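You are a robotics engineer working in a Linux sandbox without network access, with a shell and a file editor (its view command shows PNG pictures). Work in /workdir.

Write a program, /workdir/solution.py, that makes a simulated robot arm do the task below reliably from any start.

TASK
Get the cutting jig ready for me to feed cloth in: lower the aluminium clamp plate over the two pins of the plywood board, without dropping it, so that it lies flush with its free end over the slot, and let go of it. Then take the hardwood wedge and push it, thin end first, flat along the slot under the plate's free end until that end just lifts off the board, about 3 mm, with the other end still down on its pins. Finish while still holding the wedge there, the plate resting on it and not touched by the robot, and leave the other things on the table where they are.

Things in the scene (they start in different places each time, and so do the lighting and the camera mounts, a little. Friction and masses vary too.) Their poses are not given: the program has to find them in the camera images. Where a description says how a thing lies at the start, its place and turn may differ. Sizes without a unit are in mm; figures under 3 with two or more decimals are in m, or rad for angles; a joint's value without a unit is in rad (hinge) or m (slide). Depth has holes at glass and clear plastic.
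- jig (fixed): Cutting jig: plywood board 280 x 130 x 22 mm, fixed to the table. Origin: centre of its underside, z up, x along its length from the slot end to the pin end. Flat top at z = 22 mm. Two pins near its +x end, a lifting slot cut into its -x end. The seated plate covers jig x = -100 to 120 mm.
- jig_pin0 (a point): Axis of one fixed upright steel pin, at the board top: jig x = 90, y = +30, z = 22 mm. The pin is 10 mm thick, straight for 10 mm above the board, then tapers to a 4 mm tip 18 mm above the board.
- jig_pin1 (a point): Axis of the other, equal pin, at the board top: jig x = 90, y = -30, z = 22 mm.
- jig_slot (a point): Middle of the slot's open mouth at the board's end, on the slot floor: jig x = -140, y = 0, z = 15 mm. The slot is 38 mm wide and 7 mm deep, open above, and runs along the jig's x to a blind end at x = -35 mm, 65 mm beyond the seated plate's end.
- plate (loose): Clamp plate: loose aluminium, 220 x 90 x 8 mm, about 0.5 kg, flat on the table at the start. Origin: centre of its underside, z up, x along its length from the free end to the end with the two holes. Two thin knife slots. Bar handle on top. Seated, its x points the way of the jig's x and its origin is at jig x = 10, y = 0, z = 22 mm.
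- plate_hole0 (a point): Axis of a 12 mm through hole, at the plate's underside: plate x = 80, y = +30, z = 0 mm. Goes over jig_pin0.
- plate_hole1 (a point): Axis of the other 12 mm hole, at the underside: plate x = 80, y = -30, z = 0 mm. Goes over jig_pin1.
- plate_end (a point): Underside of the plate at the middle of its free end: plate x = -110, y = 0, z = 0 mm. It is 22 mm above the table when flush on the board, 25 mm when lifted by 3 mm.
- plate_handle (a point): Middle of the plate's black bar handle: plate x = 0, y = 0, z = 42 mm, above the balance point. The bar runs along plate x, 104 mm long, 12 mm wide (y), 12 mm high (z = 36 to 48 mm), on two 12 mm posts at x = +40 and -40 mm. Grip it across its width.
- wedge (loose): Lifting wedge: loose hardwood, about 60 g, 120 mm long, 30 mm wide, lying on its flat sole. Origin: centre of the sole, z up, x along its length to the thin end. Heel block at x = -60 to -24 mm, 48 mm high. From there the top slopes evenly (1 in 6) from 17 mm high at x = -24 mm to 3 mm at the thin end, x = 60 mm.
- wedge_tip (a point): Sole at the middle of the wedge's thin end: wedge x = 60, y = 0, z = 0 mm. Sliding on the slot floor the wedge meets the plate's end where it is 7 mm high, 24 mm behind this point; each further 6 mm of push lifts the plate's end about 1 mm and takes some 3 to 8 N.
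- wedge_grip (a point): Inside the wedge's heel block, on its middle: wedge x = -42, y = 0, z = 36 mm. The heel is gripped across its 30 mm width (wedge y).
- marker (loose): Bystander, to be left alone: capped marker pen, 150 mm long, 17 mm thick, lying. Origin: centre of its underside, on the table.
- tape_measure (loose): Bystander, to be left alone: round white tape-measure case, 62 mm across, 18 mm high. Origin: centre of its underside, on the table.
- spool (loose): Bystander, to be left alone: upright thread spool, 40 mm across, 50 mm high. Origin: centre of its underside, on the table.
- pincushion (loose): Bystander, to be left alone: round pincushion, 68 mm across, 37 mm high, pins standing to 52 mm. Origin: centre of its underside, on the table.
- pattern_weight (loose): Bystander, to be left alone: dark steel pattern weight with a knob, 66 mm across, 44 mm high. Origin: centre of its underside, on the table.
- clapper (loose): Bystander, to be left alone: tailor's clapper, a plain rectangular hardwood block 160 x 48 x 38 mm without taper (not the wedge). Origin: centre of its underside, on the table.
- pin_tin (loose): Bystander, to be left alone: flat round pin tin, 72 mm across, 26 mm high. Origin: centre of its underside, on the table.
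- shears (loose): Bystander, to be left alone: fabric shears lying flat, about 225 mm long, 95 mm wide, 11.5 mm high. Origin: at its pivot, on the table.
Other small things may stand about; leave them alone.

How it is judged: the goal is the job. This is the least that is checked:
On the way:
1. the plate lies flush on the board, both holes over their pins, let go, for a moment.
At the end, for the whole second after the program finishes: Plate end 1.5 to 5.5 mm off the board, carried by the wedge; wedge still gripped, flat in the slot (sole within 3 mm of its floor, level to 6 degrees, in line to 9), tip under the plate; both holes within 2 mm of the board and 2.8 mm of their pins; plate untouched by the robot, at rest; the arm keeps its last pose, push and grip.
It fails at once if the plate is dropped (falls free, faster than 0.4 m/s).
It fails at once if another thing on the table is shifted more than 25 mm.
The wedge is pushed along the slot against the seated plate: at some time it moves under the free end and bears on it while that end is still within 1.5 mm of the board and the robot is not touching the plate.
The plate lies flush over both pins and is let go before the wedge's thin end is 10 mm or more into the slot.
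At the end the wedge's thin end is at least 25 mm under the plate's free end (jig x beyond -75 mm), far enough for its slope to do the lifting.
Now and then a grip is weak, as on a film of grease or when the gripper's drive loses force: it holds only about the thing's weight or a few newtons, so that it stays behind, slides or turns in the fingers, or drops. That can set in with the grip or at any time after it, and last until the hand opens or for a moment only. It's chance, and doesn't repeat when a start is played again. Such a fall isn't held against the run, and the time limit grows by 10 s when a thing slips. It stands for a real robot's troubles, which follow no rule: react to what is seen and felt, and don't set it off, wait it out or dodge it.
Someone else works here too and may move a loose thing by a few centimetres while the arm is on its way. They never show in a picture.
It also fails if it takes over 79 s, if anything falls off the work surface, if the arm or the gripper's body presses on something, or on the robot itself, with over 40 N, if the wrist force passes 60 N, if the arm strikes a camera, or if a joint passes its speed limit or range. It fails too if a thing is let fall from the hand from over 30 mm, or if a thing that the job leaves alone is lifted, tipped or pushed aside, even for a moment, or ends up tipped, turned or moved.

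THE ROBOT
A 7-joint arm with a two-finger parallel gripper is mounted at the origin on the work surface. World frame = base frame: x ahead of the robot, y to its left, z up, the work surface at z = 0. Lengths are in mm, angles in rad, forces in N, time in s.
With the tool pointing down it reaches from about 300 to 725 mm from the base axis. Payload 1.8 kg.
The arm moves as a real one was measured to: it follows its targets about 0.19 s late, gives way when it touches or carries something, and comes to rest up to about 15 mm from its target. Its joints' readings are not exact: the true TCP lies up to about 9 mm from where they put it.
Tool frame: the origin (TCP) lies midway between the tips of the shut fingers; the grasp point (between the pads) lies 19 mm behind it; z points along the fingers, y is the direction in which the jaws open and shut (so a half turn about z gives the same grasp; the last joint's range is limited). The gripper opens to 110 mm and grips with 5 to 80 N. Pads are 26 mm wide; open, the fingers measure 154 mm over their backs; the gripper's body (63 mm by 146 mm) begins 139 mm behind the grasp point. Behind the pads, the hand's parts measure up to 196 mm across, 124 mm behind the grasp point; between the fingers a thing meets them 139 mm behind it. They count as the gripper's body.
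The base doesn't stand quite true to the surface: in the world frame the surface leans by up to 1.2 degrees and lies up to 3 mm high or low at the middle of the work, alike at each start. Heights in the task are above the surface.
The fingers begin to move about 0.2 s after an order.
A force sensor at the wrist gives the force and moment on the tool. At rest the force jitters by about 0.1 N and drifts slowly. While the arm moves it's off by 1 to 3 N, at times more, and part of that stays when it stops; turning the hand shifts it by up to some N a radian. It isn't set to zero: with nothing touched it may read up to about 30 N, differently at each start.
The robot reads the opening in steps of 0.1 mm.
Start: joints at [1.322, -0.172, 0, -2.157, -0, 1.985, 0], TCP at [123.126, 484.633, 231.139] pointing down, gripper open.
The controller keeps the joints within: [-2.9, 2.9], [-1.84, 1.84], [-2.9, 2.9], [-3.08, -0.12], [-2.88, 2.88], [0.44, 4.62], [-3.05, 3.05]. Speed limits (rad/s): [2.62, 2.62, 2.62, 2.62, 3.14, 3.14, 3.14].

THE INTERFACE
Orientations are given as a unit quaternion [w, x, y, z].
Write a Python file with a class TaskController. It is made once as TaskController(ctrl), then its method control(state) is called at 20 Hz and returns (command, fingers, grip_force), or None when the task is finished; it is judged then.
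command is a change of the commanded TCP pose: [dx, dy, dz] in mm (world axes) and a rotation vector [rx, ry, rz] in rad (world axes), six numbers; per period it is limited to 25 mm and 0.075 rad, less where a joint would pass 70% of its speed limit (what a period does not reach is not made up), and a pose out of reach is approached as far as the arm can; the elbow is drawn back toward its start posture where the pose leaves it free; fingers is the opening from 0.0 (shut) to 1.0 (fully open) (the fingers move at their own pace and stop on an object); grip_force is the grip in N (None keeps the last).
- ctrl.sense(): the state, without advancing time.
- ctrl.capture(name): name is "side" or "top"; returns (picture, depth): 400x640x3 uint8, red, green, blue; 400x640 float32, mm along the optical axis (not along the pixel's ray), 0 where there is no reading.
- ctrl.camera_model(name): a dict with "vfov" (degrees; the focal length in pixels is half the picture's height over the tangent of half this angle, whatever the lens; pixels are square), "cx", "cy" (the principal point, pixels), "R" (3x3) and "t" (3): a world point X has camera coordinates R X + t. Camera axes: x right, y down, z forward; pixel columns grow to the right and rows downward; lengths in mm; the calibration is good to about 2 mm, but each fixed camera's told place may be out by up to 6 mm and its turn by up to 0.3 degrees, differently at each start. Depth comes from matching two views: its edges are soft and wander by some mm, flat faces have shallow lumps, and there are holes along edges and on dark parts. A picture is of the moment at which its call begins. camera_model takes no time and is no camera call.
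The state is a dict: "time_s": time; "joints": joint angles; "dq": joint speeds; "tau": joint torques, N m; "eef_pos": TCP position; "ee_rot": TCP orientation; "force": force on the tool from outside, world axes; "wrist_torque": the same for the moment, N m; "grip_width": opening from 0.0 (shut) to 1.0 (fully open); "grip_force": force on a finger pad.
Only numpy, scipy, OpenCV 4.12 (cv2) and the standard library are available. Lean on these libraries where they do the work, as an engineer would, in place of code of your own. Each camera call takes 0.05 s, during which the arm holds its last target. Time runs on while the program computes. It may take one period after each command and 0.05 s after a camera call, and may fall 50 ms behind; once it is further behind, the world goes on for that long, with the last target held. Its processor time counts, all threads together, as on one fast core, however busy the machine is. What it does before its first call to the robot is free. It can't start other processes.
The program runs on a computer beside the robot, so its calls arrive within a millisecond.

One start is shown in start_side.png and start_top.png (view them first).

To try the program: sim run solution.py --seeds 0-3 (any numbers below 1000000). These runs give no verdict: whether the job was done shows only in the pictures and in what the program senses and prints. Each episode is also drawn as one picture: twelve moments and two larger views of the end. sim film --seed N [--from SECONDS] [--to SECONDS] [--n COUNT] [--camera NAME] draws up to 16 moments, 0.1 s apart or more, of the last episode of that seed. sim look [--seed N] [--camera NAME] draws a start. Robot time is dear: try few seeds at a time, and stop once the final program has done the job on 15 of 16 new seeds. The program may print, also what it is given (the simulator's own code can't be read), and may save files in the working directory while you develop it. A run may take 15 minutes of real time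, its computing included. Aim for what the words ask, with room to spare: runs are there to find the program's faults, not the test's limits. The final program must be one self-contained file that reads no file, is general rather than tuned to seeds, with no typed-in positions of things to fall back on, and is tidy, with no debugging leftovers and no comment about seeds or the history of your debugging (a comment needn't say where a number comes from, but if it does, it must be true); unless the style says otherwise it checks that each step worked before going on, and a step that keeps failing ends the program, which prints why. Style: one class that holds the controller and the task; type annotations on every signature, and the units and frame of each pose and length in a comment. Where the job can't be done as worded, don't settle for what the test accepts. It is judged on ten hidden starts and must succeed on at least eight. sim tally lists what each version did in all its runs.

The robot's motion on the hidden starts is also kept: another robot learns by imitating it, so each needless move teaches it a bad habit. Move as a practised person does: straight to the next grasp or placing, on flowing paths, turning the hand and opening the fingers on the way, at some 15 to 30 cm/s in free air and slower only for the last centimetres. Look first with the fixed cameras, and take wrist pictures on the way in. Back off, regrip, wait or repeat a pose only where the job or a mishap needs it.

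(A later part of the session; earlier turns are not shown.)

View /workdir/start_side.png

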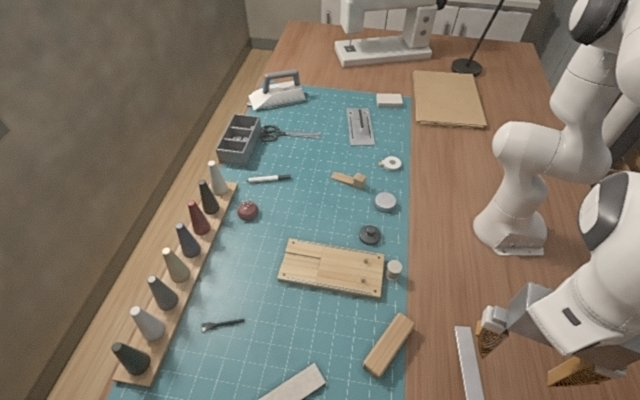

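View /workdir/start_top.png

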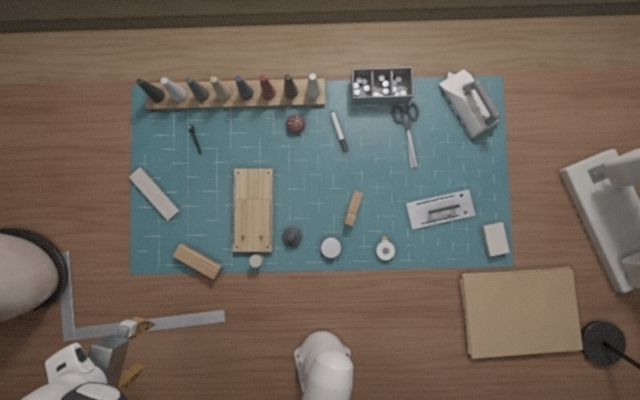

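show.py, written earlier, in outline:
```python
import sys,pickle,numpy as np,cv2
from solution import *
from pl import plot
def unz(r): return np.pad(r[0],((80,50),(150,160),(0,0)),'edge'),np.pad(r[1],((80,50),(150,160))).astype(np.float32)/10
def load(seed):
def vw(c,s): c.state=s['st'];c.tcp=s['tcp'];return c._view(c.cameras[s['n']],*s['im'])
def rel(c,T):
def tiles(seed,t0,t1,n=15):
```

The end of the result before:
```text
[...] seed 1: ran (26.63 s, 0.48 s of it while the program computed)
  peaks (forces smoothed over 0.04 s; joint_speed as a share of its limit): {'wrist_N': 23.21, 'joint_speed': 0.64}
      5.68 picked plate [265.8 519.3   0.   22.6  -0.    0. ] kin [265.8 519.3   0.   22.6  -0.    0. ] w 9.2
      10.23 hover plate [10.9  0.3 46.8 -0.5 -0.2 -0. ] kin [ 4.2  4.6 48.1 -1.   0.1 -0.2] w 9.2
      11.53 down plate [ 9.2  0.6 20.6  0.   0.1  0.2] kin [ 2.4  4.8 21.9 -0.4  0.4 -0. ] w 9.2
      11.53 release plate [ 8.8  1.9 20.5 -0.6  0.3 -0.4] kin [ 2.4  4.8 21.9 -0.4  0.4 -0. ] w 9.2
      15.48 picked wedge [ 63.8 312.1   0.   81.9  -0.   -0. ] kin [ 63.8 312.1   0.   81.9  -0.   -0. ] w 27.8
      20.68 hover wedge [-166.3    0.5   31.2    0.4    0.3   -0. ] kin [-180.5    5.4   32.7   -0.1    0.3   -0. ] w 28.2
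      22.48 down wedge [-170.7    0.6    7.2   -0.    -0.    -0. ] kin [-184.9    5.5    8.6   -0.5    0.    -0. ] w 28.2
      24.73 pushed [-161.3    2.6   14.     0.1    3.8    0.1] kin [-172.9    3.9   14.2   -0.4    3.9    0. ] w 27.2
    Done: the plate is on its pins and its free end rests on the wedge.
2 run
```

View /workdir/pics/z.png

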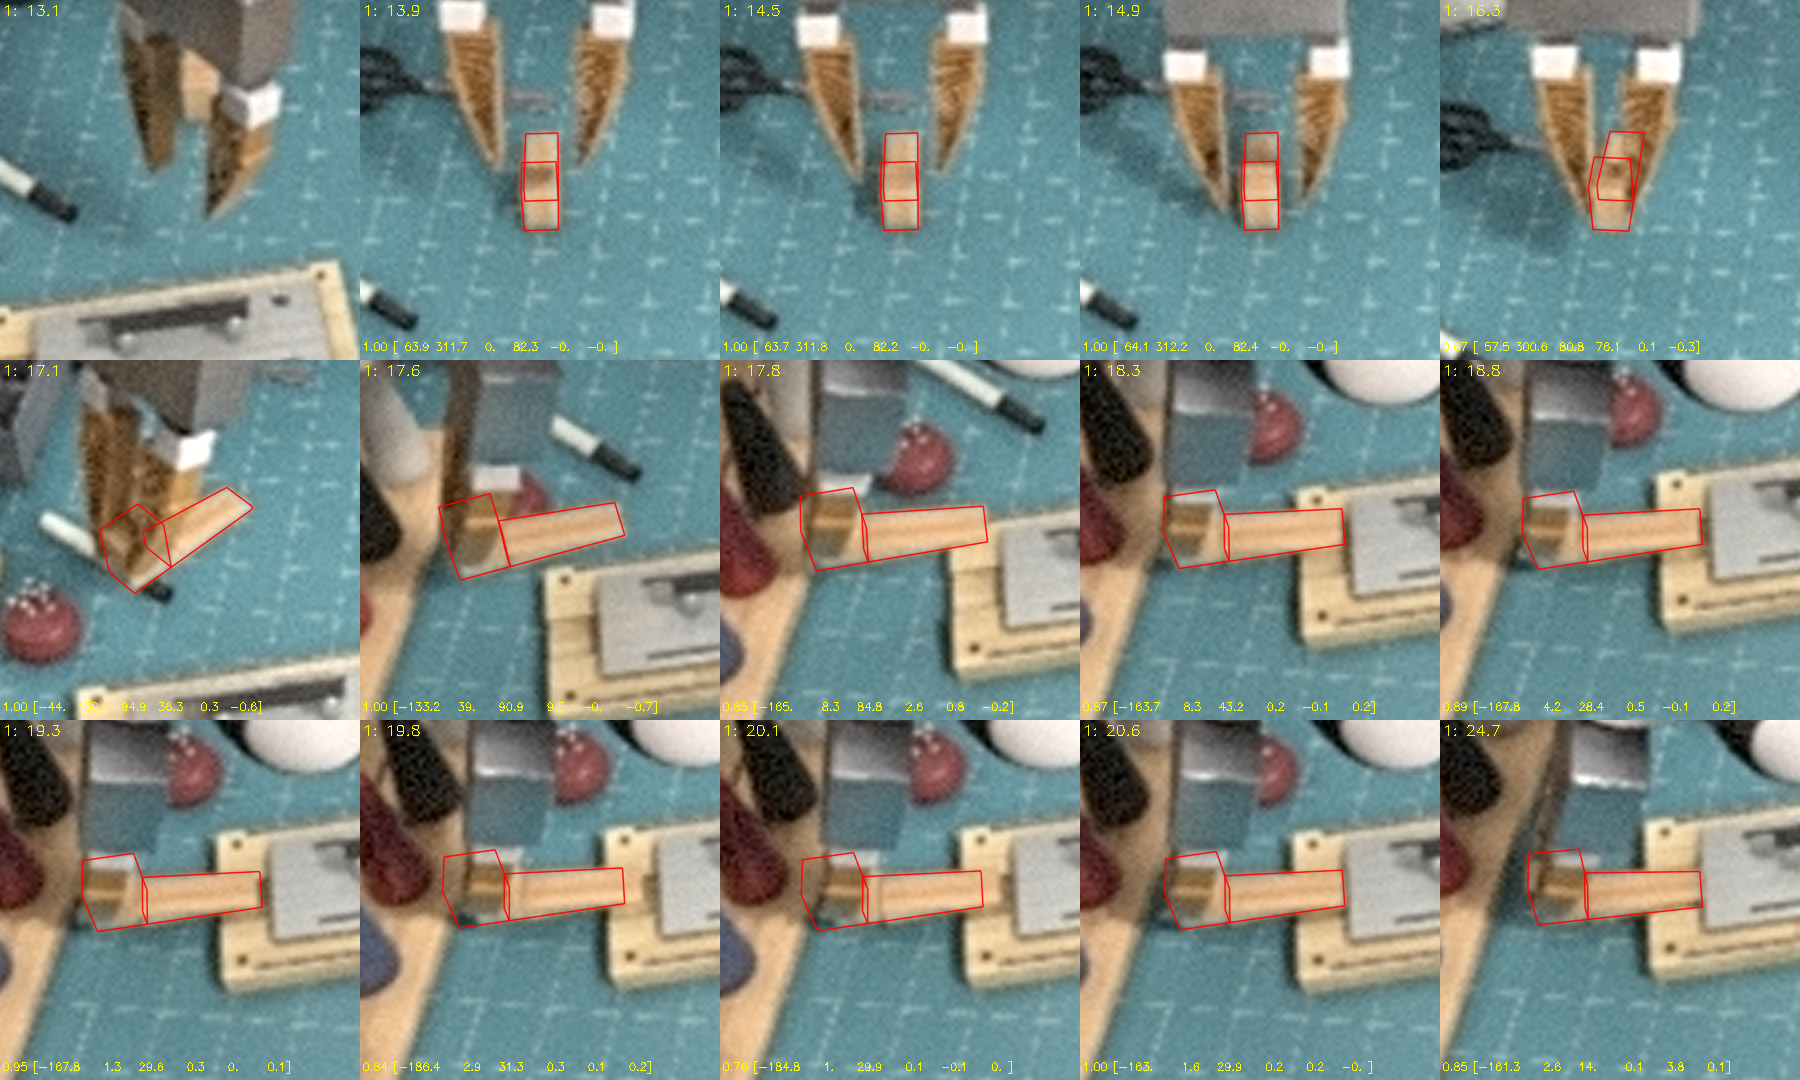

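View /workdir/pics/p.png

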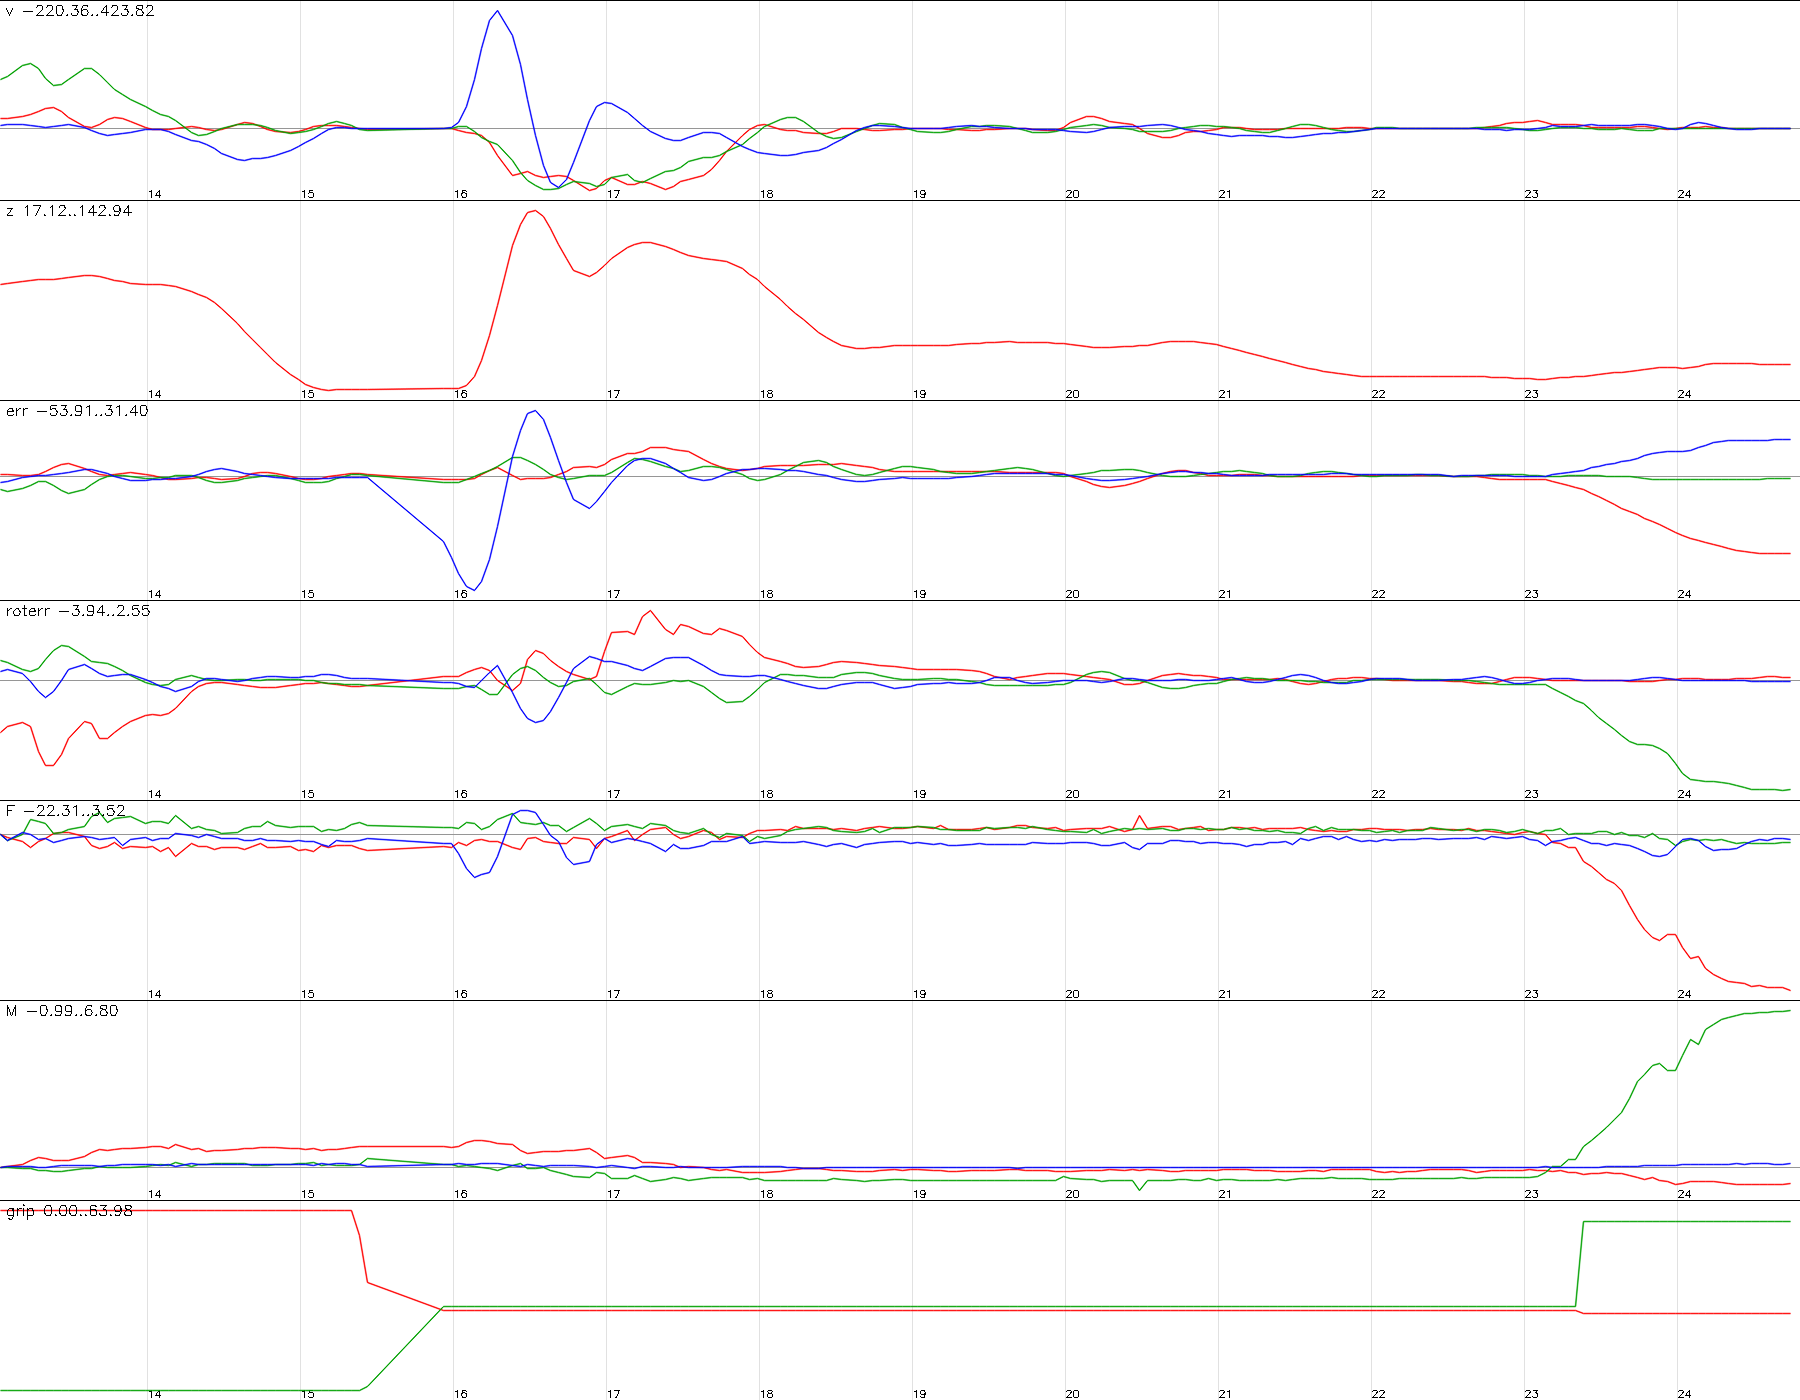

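```bash
cd /workdir; cat > tr.py <<'E'
from show import *
d,c=load(sys.argv[1]);L=[l for l in d['log'] if float(sys.argv[2])<=l['time_s']<=float(sys.argv[3])];R=c.poses['jig'][:3,:3]
for l in L[::int(sys.argv[4])]: print('%.2f'%l['time_s'],rel(c,l['held']),'F',(l['force']-L[0]['force'])@R,'M',(l['wrist_torque']-L[0]['wrist_torque'])@R*10,'%.1f %.1f'%(l['grip_width']*110,l['grip_force']))
E
python3 tr.py 1 15.2 16.1 1; python3 tr.py 1 20.6 23.6 2; echo; python3 tr.py 0 19.7 24 2; sim film --seed 1 --from 20.5 --to 24.5 --n 6; python3 show.py 0 0 40
```

View /workdir/pics/z.png

View /workdir/pics/p.png

```text
15.23 [ 61.7 261.8  -5.5  81.7  18.8  -0.7] F [0. 0. 0.] M [0. 0. 0.] 64.0 0.0
15.28 [ 62.2 262.9  -5.3  81.6  18.8  -0.7] F [-0.   0.4 -0.2] M [0.3 0.1 0.1] 64.0 0.0
15.33 [ 62.5 263.7  -5.2  81.6  18.9  -0.6] F [-0.1  0.9 -0.1] M [ 0.9  0.2 -0.1] 64.0 0.0
15.38 [ 62.6 263.9  -5.2  81.6  18.9  -0.6] F [-0.4  1.1  0. ] M [ 1.1  0.4 -0.3] 55.0 0.0
15.43 [ 62.4 263.4  -5.2  81.6  18.9  -0.6] F [-0.7  0.8  0.2] M [ 1.2  3.1 -1.1] 38.2 1.1
15.93 [ 61.9 309.6   0.2  82.1   0.1   0.1] F [-0.2  0.5 -0.5] M [ 1.1  0.5 -0.2] 28.2 29.6
15.98 [ 61.9 309.6   0.3  82.1   0.1   0.1] F [-0.3  0.5 -0.5] M [ 0.9  0.6 -0.2] 28.2 29.6
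16.03 [ 61.8 309.6   0.5  82.1   0.1   0.1] F [ 0.4  0.4 -1.9] M [ 1.4 -0.3  0. ] 28.2 29.6
16.08 [ 61.1 310.2   2.5  82.    0.    0.2] F [ 0.   1.2 -4.1] M [ 2.9  0.1 -0.2] 28.2 29.6
20.63 [-164.6    1.    30.6    0.3    0.2   -0. ] F [0. 0. 0.] M [0. 0. 0.] 28.2 29.6
20.73 [-167.9    0.2   31.6    0.4    0.3   -0. ] F [-0.5 -0.3  0.4] M [-0.2  0.7  0. ] 28.2 29.6
20.83 [-169.5    0.6   31.5    0.3    0.2    0. ] F [-0.2 -0.   0.2] M [0.1 0.3 0.1] 28.2 29.6
20.93 [-170.5    1.5   30.3    0.2    0.1    0. ] F [-0.6 -0.1  0.2] M [ 0.2  1.  -0.1] 28.2 29.6
21.03 [-170.9    2.1   28.2    0.1    0.    -0.1] F [-0.4 -0.2  0. ] M [0.4 0.6 0. ] 28.2 29.6
21.13 [-170.3    2.5   25.6    0.1   -0.1   -0. ] F [-0.3 -0.2 -0.1] M [ 0.5  0.1 -0.2] 28.2 29.6
21.23 [-170.4    2.    23.     0.    -0.1    0.1] F [-0.2 -0.3 -0.1] M [ 0.2  0.1 -0. ] 28.2 29.6
21.33 [-170.7    0.6   20.3    0.1   -0.     0. ] F [-0.4 -0.5  0.2] M [-0.   0.3  0. ] 28.2 29.6
21.43 [-171.    -0.3   17.4    0.1    0.    -0.1] F [-0.4 -0.6  0.3] M [-0.3  0.3  0.1] 28.2 29.6
21.53 [-171.     0.4   14.3   -0.     0.    -0.2] F [-0.2 -0.7  0.7] M [-0.5  0.8  0. ] 28.2 29.6
21.63 [-171.2    1.8   11.9   -0.1    0.    -0.1] F [-0.6  0.2  0.7] M [ 0.2  0.9 -0.1] 28.2 29.6
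21.73 [-171.3    2.1   10.     0.     0.1    0.1] F [-0.6  0.1  1. ] M [ 0.4  1.2 -0. ] 28.2 29.6
21.83 [-171.2    1.4    8.4    0.1    0.     0.1] F [-0.7 -0.2  1. ] M [0.6 1.2 0. ] 28.2 29.6
21.93 [-170.8    0.4    7.4    0.1   -0.     0. ] F [-0.5 -0.3  0.3] M [0.5 0.9 0. ] 28.2 29.6
22.03 [-170.7    0.1    7.2    0.1   -0.    -0.1] F [-0.4 -0.5  0.3] M [-0.3  0.6 -0.1] 28.2 29.6
22.13 [-170.7    0.5    7.2    0.    -0.    -0.1] F [-0.5 -0.3  0.5] M [-0.1  0.6 -0. ] 28.2 29.6
22.23 [-170.7    0.6    7.2    0.    -0.    -0.1] F [-0.6 -0.3  0.5] M [-0.4  0.9 -0. ] 28.2 29.6
22.33 [-170.7    0.6    7.2   -0.    -0.    -0. ] F [-0.4 -0.3  0.8] M [ 0.1  0.9 -0. ] 28.2 29.6
22.43 [-170.7    0.5    7.2    0.    -0.    -0. ] F [-0.5  0.   0.6] M [ 0.6  0.9 -0. ] 28.2 29.6
22.58 [-167.9    3.     8.6    0.    -0.1   -0.1] F [-0.6 -0.1  0.7] M [0.4 1.3 0. ] 28.2 29.6
22.68 [-167.9    3.     8.5   -0.    -0.1   -0.1] F [-0.6 -0.4  0.9] M [-0.6  0.8  0. ] 28.2 29.6
22.78 [-167.7    3.4    8.2   -0.     0.    -0.1] F [-0.8 -0.2  0.9] M [ 0.   1.5 -0.1] 28.2 29.6
22.88 [-166.6    4.     7.7    0.1    0.     0. ] F [-1.  -0.5  0.7] M [-0.   1.5  0. ] 28.2 29.6
22.98 [-164.6    3.9    7.1    0.1    0.     0.1] F [-1.  -0.1  0.9] M [ 0.2  1.5 -0. ] 28.2 29.6
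23.08 [-162.1    3.3    6.8    0.1    0.     0. ] F [-1.1 -0.7  0.5] M [0.3 1.6 0.2] 28.2 29.6
23.18 [-160.1    2.9    7.1    0.1    0.2   -0.1] F [-2.3 -0.3  0.3] M [-0.1  6.2  0.1] 28.2 29.6
23.28 [-158.8    3.1    7.5    0.1    0.5   -0.1] F [-3.  -0.8  0.7] M [-0.8  9.1  0.1] 28.2 29.6
23.38 [-157.3    3.4    8.1    0.     0.7   -0. ] F [-5.  -0.7  0.4] M [-1.4 14.9 -0. ] 27.2 60.0
23.48 [-157.2    3.2    8.9    0.     1.2    0. ] F [-6.6 -0.5 -0. ] M [-0.9 20.2  0.1] 27.2 60.0
23.58 [-157.1    2.8    9.4    0.     1.7    0. ] F [-8.3 -0.8 -0.1] M [-0.9 26.3  0.3] 27.2 60.0

19.73 [-170.1    1.4   31.     0.     0.2   -0. ] F [0. 0. 0.] M [0. 0. 0.] 27.7 59.9
19.83 [-171.3    0.9   30.5   -0.1    0.1    0. ] F [ 0.1  0.  -0.6] M [-0.  -0.   0.1] 27.7 59.9
19.93 [-171.7   -0.3   29.5   -0.     0.1    0. ] F [-0.4 -0.5 -0.3] M [-0.8  0.8  0.2] 27.7 59.9
20.03 [-170.8   -1.    28.2    0.1   -0.     0. ] F [ 0.  -0.3 -0.5] M [-0.6 -0.2  0.1] 27.7 59.9
20.13 [-170.3   -0.9   26.7    0.    -0.1    0. ] F [ 0.  -0.3 -0.3] M [-0.5 -0.2  0.1] 27.7 59.9
20.23 [-170.8   -0.1   24.9   -0.1   -0.1    0. ] F [ 0.1 -0.  -0.4] M [-0.3 -0.1  0. ] 27.7 59.9
20.33 [-171.4    0.6   22.3   -0.1   -0.     0.1] F [-0.2 -0.  -0.2] M [-0.1  0.  -0.1] 27.7 59.9
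20.43 [-171.5    0.9   18.9   -0.    -0.     0.1] F [-0.2 -0.1 -0.3] M [-0.2  0.1 -0.1] 27.7 59.9
20.53 [-171.1    0.3   15.4   -0.    -0.     0. ] F [-0.2 -0.1 -0.3] M [-0.3 -0.1  0.1] 27.7 59.9
20.68 [-181.6    0.1   14.7   -0.6    0.     0. ] F [0.  0.1 3.8] M [ 0.9 -3.2  0. ] 27.7 59.9
20.78 [-181.7    0.    15.2   -0.6    0.1    0.1] F [0.5 0.1 0.8] M [ 0.5 -2.   0.1] 27.7 59.9
20.88 [-181.3   -0.2   16.    -0.6    0.1    0. ] F [-0.1 -0.1 -0.2] M [-0.5  0.1  0.1] 27.7 59.9
20.98 [-180.    -0.1   15.8   -0.6   -0.     0. ] F [-0.1  0.1 -0.2] M [-0.5 -0.  -0. ] 27.7 59.9
21.08 [-178.8    0.3   15.1   -0.6    0.1    0.1] F [-0.8 -0.2  1.6] M [-1.   1.1 -0.1] 27.7 59.9
21.18 [-177.9    0.1   15.5   -0.5    0.2    0.1] F [-0.5 -0.3  0.4] M [-0.1  0.6  0.1] 27.7 59.9
21.28 [-175.    -0.9   15.3   -0.6    0.2   -0. ] F [-0.8 -0.8  1.1] M [-0.1  1.3  0.1] 27.7 59.9
21.38 [-171.9   -1.2   15.3   -0.6    0.1   -0.1] F [-0.6 -0.6  1. ] M [-0.8  1.3  0. ] 27.7 59.9
21.48 [-169.4    0.1   15.3   -0.5    0.2    0.1] F [-0.6 -0.4  1.1] M [-1.   1.3 -0.1] 27.7 59.9
21.58 [-166.5    0.9   15.3   -0.4    0.3    0.3] F [-0.7 -0.4  1.1] M [-0.2  1.9  0.1] 27.7 59.9
21.68 [-162.5   -0.    15.3   -0.4    0.2    0.1] F [-1.  -0.6  1.3] M [-0.   2.   0.1] 27.7 59.9
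21.78 [-158.6   -0.7   15.3   -0.4    0.2   -0.1] F [-1.3 -0.7  1.7] M [-0.7  2.   0. ] 27.7 59.9
21.88 [-155.2   -0.1   15.3   -0.4    0.2   -0.1] F [-1.  -0.3  2.1] M [-1.   2.3 -0. ] 27.7 59.9
21.98 [-151.8    0.7   15.2   -0.3    0.3    0.1] F [-0.8 -0.3  1.9] M [-0.5  2.5  0.1] 27.7 59.9
22.08 [-147.8    0.6   15.2   -0.3    0.3    0.2] F [-1.1 -0.2  2.1] M [-0.4  2.5  0.2] 27.7 59.9
22.18 [-143.7    0.2   15.2   -0.3    0.2    0.1] F [-1.  -0.4  1.5] M [-0.3  2.6  0.1] 27.7 59.9
22.28 [-140.     0.2   15.3   -0.4    0.2    0. ] F [-0.9 -0.5  1.7] M [-0.8  2.5  0.1] 27.7 59.9
22.38 [-136.7    0.4   15.3   -0.4    0.2   -0. ] F [-1.6 -0.4  1.4] M [0.3 5.5 0.2] 27.7 59.9
22.48 [-135.2    0.1   15.3   -0.4    0.5   -0.1] F [-2.4 -0.   1.5] M [0.4 9.  0.1] 27.7 59.9
22.58 [-134.    -0.    15.3   -0.4    0.7   -0.1] F [-3.1 -0.3  1.1] M [ 0.1 10.7 -0. ] 27.7 59.9
22.68 [-131.7   -0.3   15.2   -0.4    0.7   -0.1] F [-3.2 -0.2  1.3] M [-0.1 11.3  0.1] 27.7 59.9
22.78 [-128.5   -0.3   15.2   -0.4    0.5   -0.1] F [-3.2 -0.3  1. ] M [-0.  11.7  0.2] 27.7 59.9
22.88 [-125.8   -0.2   15.2   -0.4    0.4   -0.1] F [-3.2 -0.6  1.3] M [ 0.2 11.5  0.2] 27.7 59.9
22.98 [-124.9   -0.3   15.2   -0.4    0.5   -0.1] F [-3.1 -0.2  1.6] M [ 0.4 12.2  0.2] 27.7 59.9
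23.08 [-124.1   -0.2   15.2   -0.4    0.5   -0.2] F [-2.9 -0.4  1.7] M [-0.5 11.4  0.1] 27.7 59.9
23.18 [-123.2   -0.1   15.1   -0.4    0.5   -0.1] F [-3.  -0.5  1.7] M [-0.3 12.3  0.1] 27.7 59.9
23.28 [-123.    -0.1   15.1   -0.4    0.5   -0.1] F [-3.3 -0.4  1.9] M [-0.4 12.6  0.1] 27.7 59.9
23.38 [-123.    -0.1   15.1   -0.4    0.5   -0.1] F [-3.4 -0.5  1.8] M [-0.5 12.6  0.2] 27.7 59.9
picture: /workdir/pics/part_0_1.png
```

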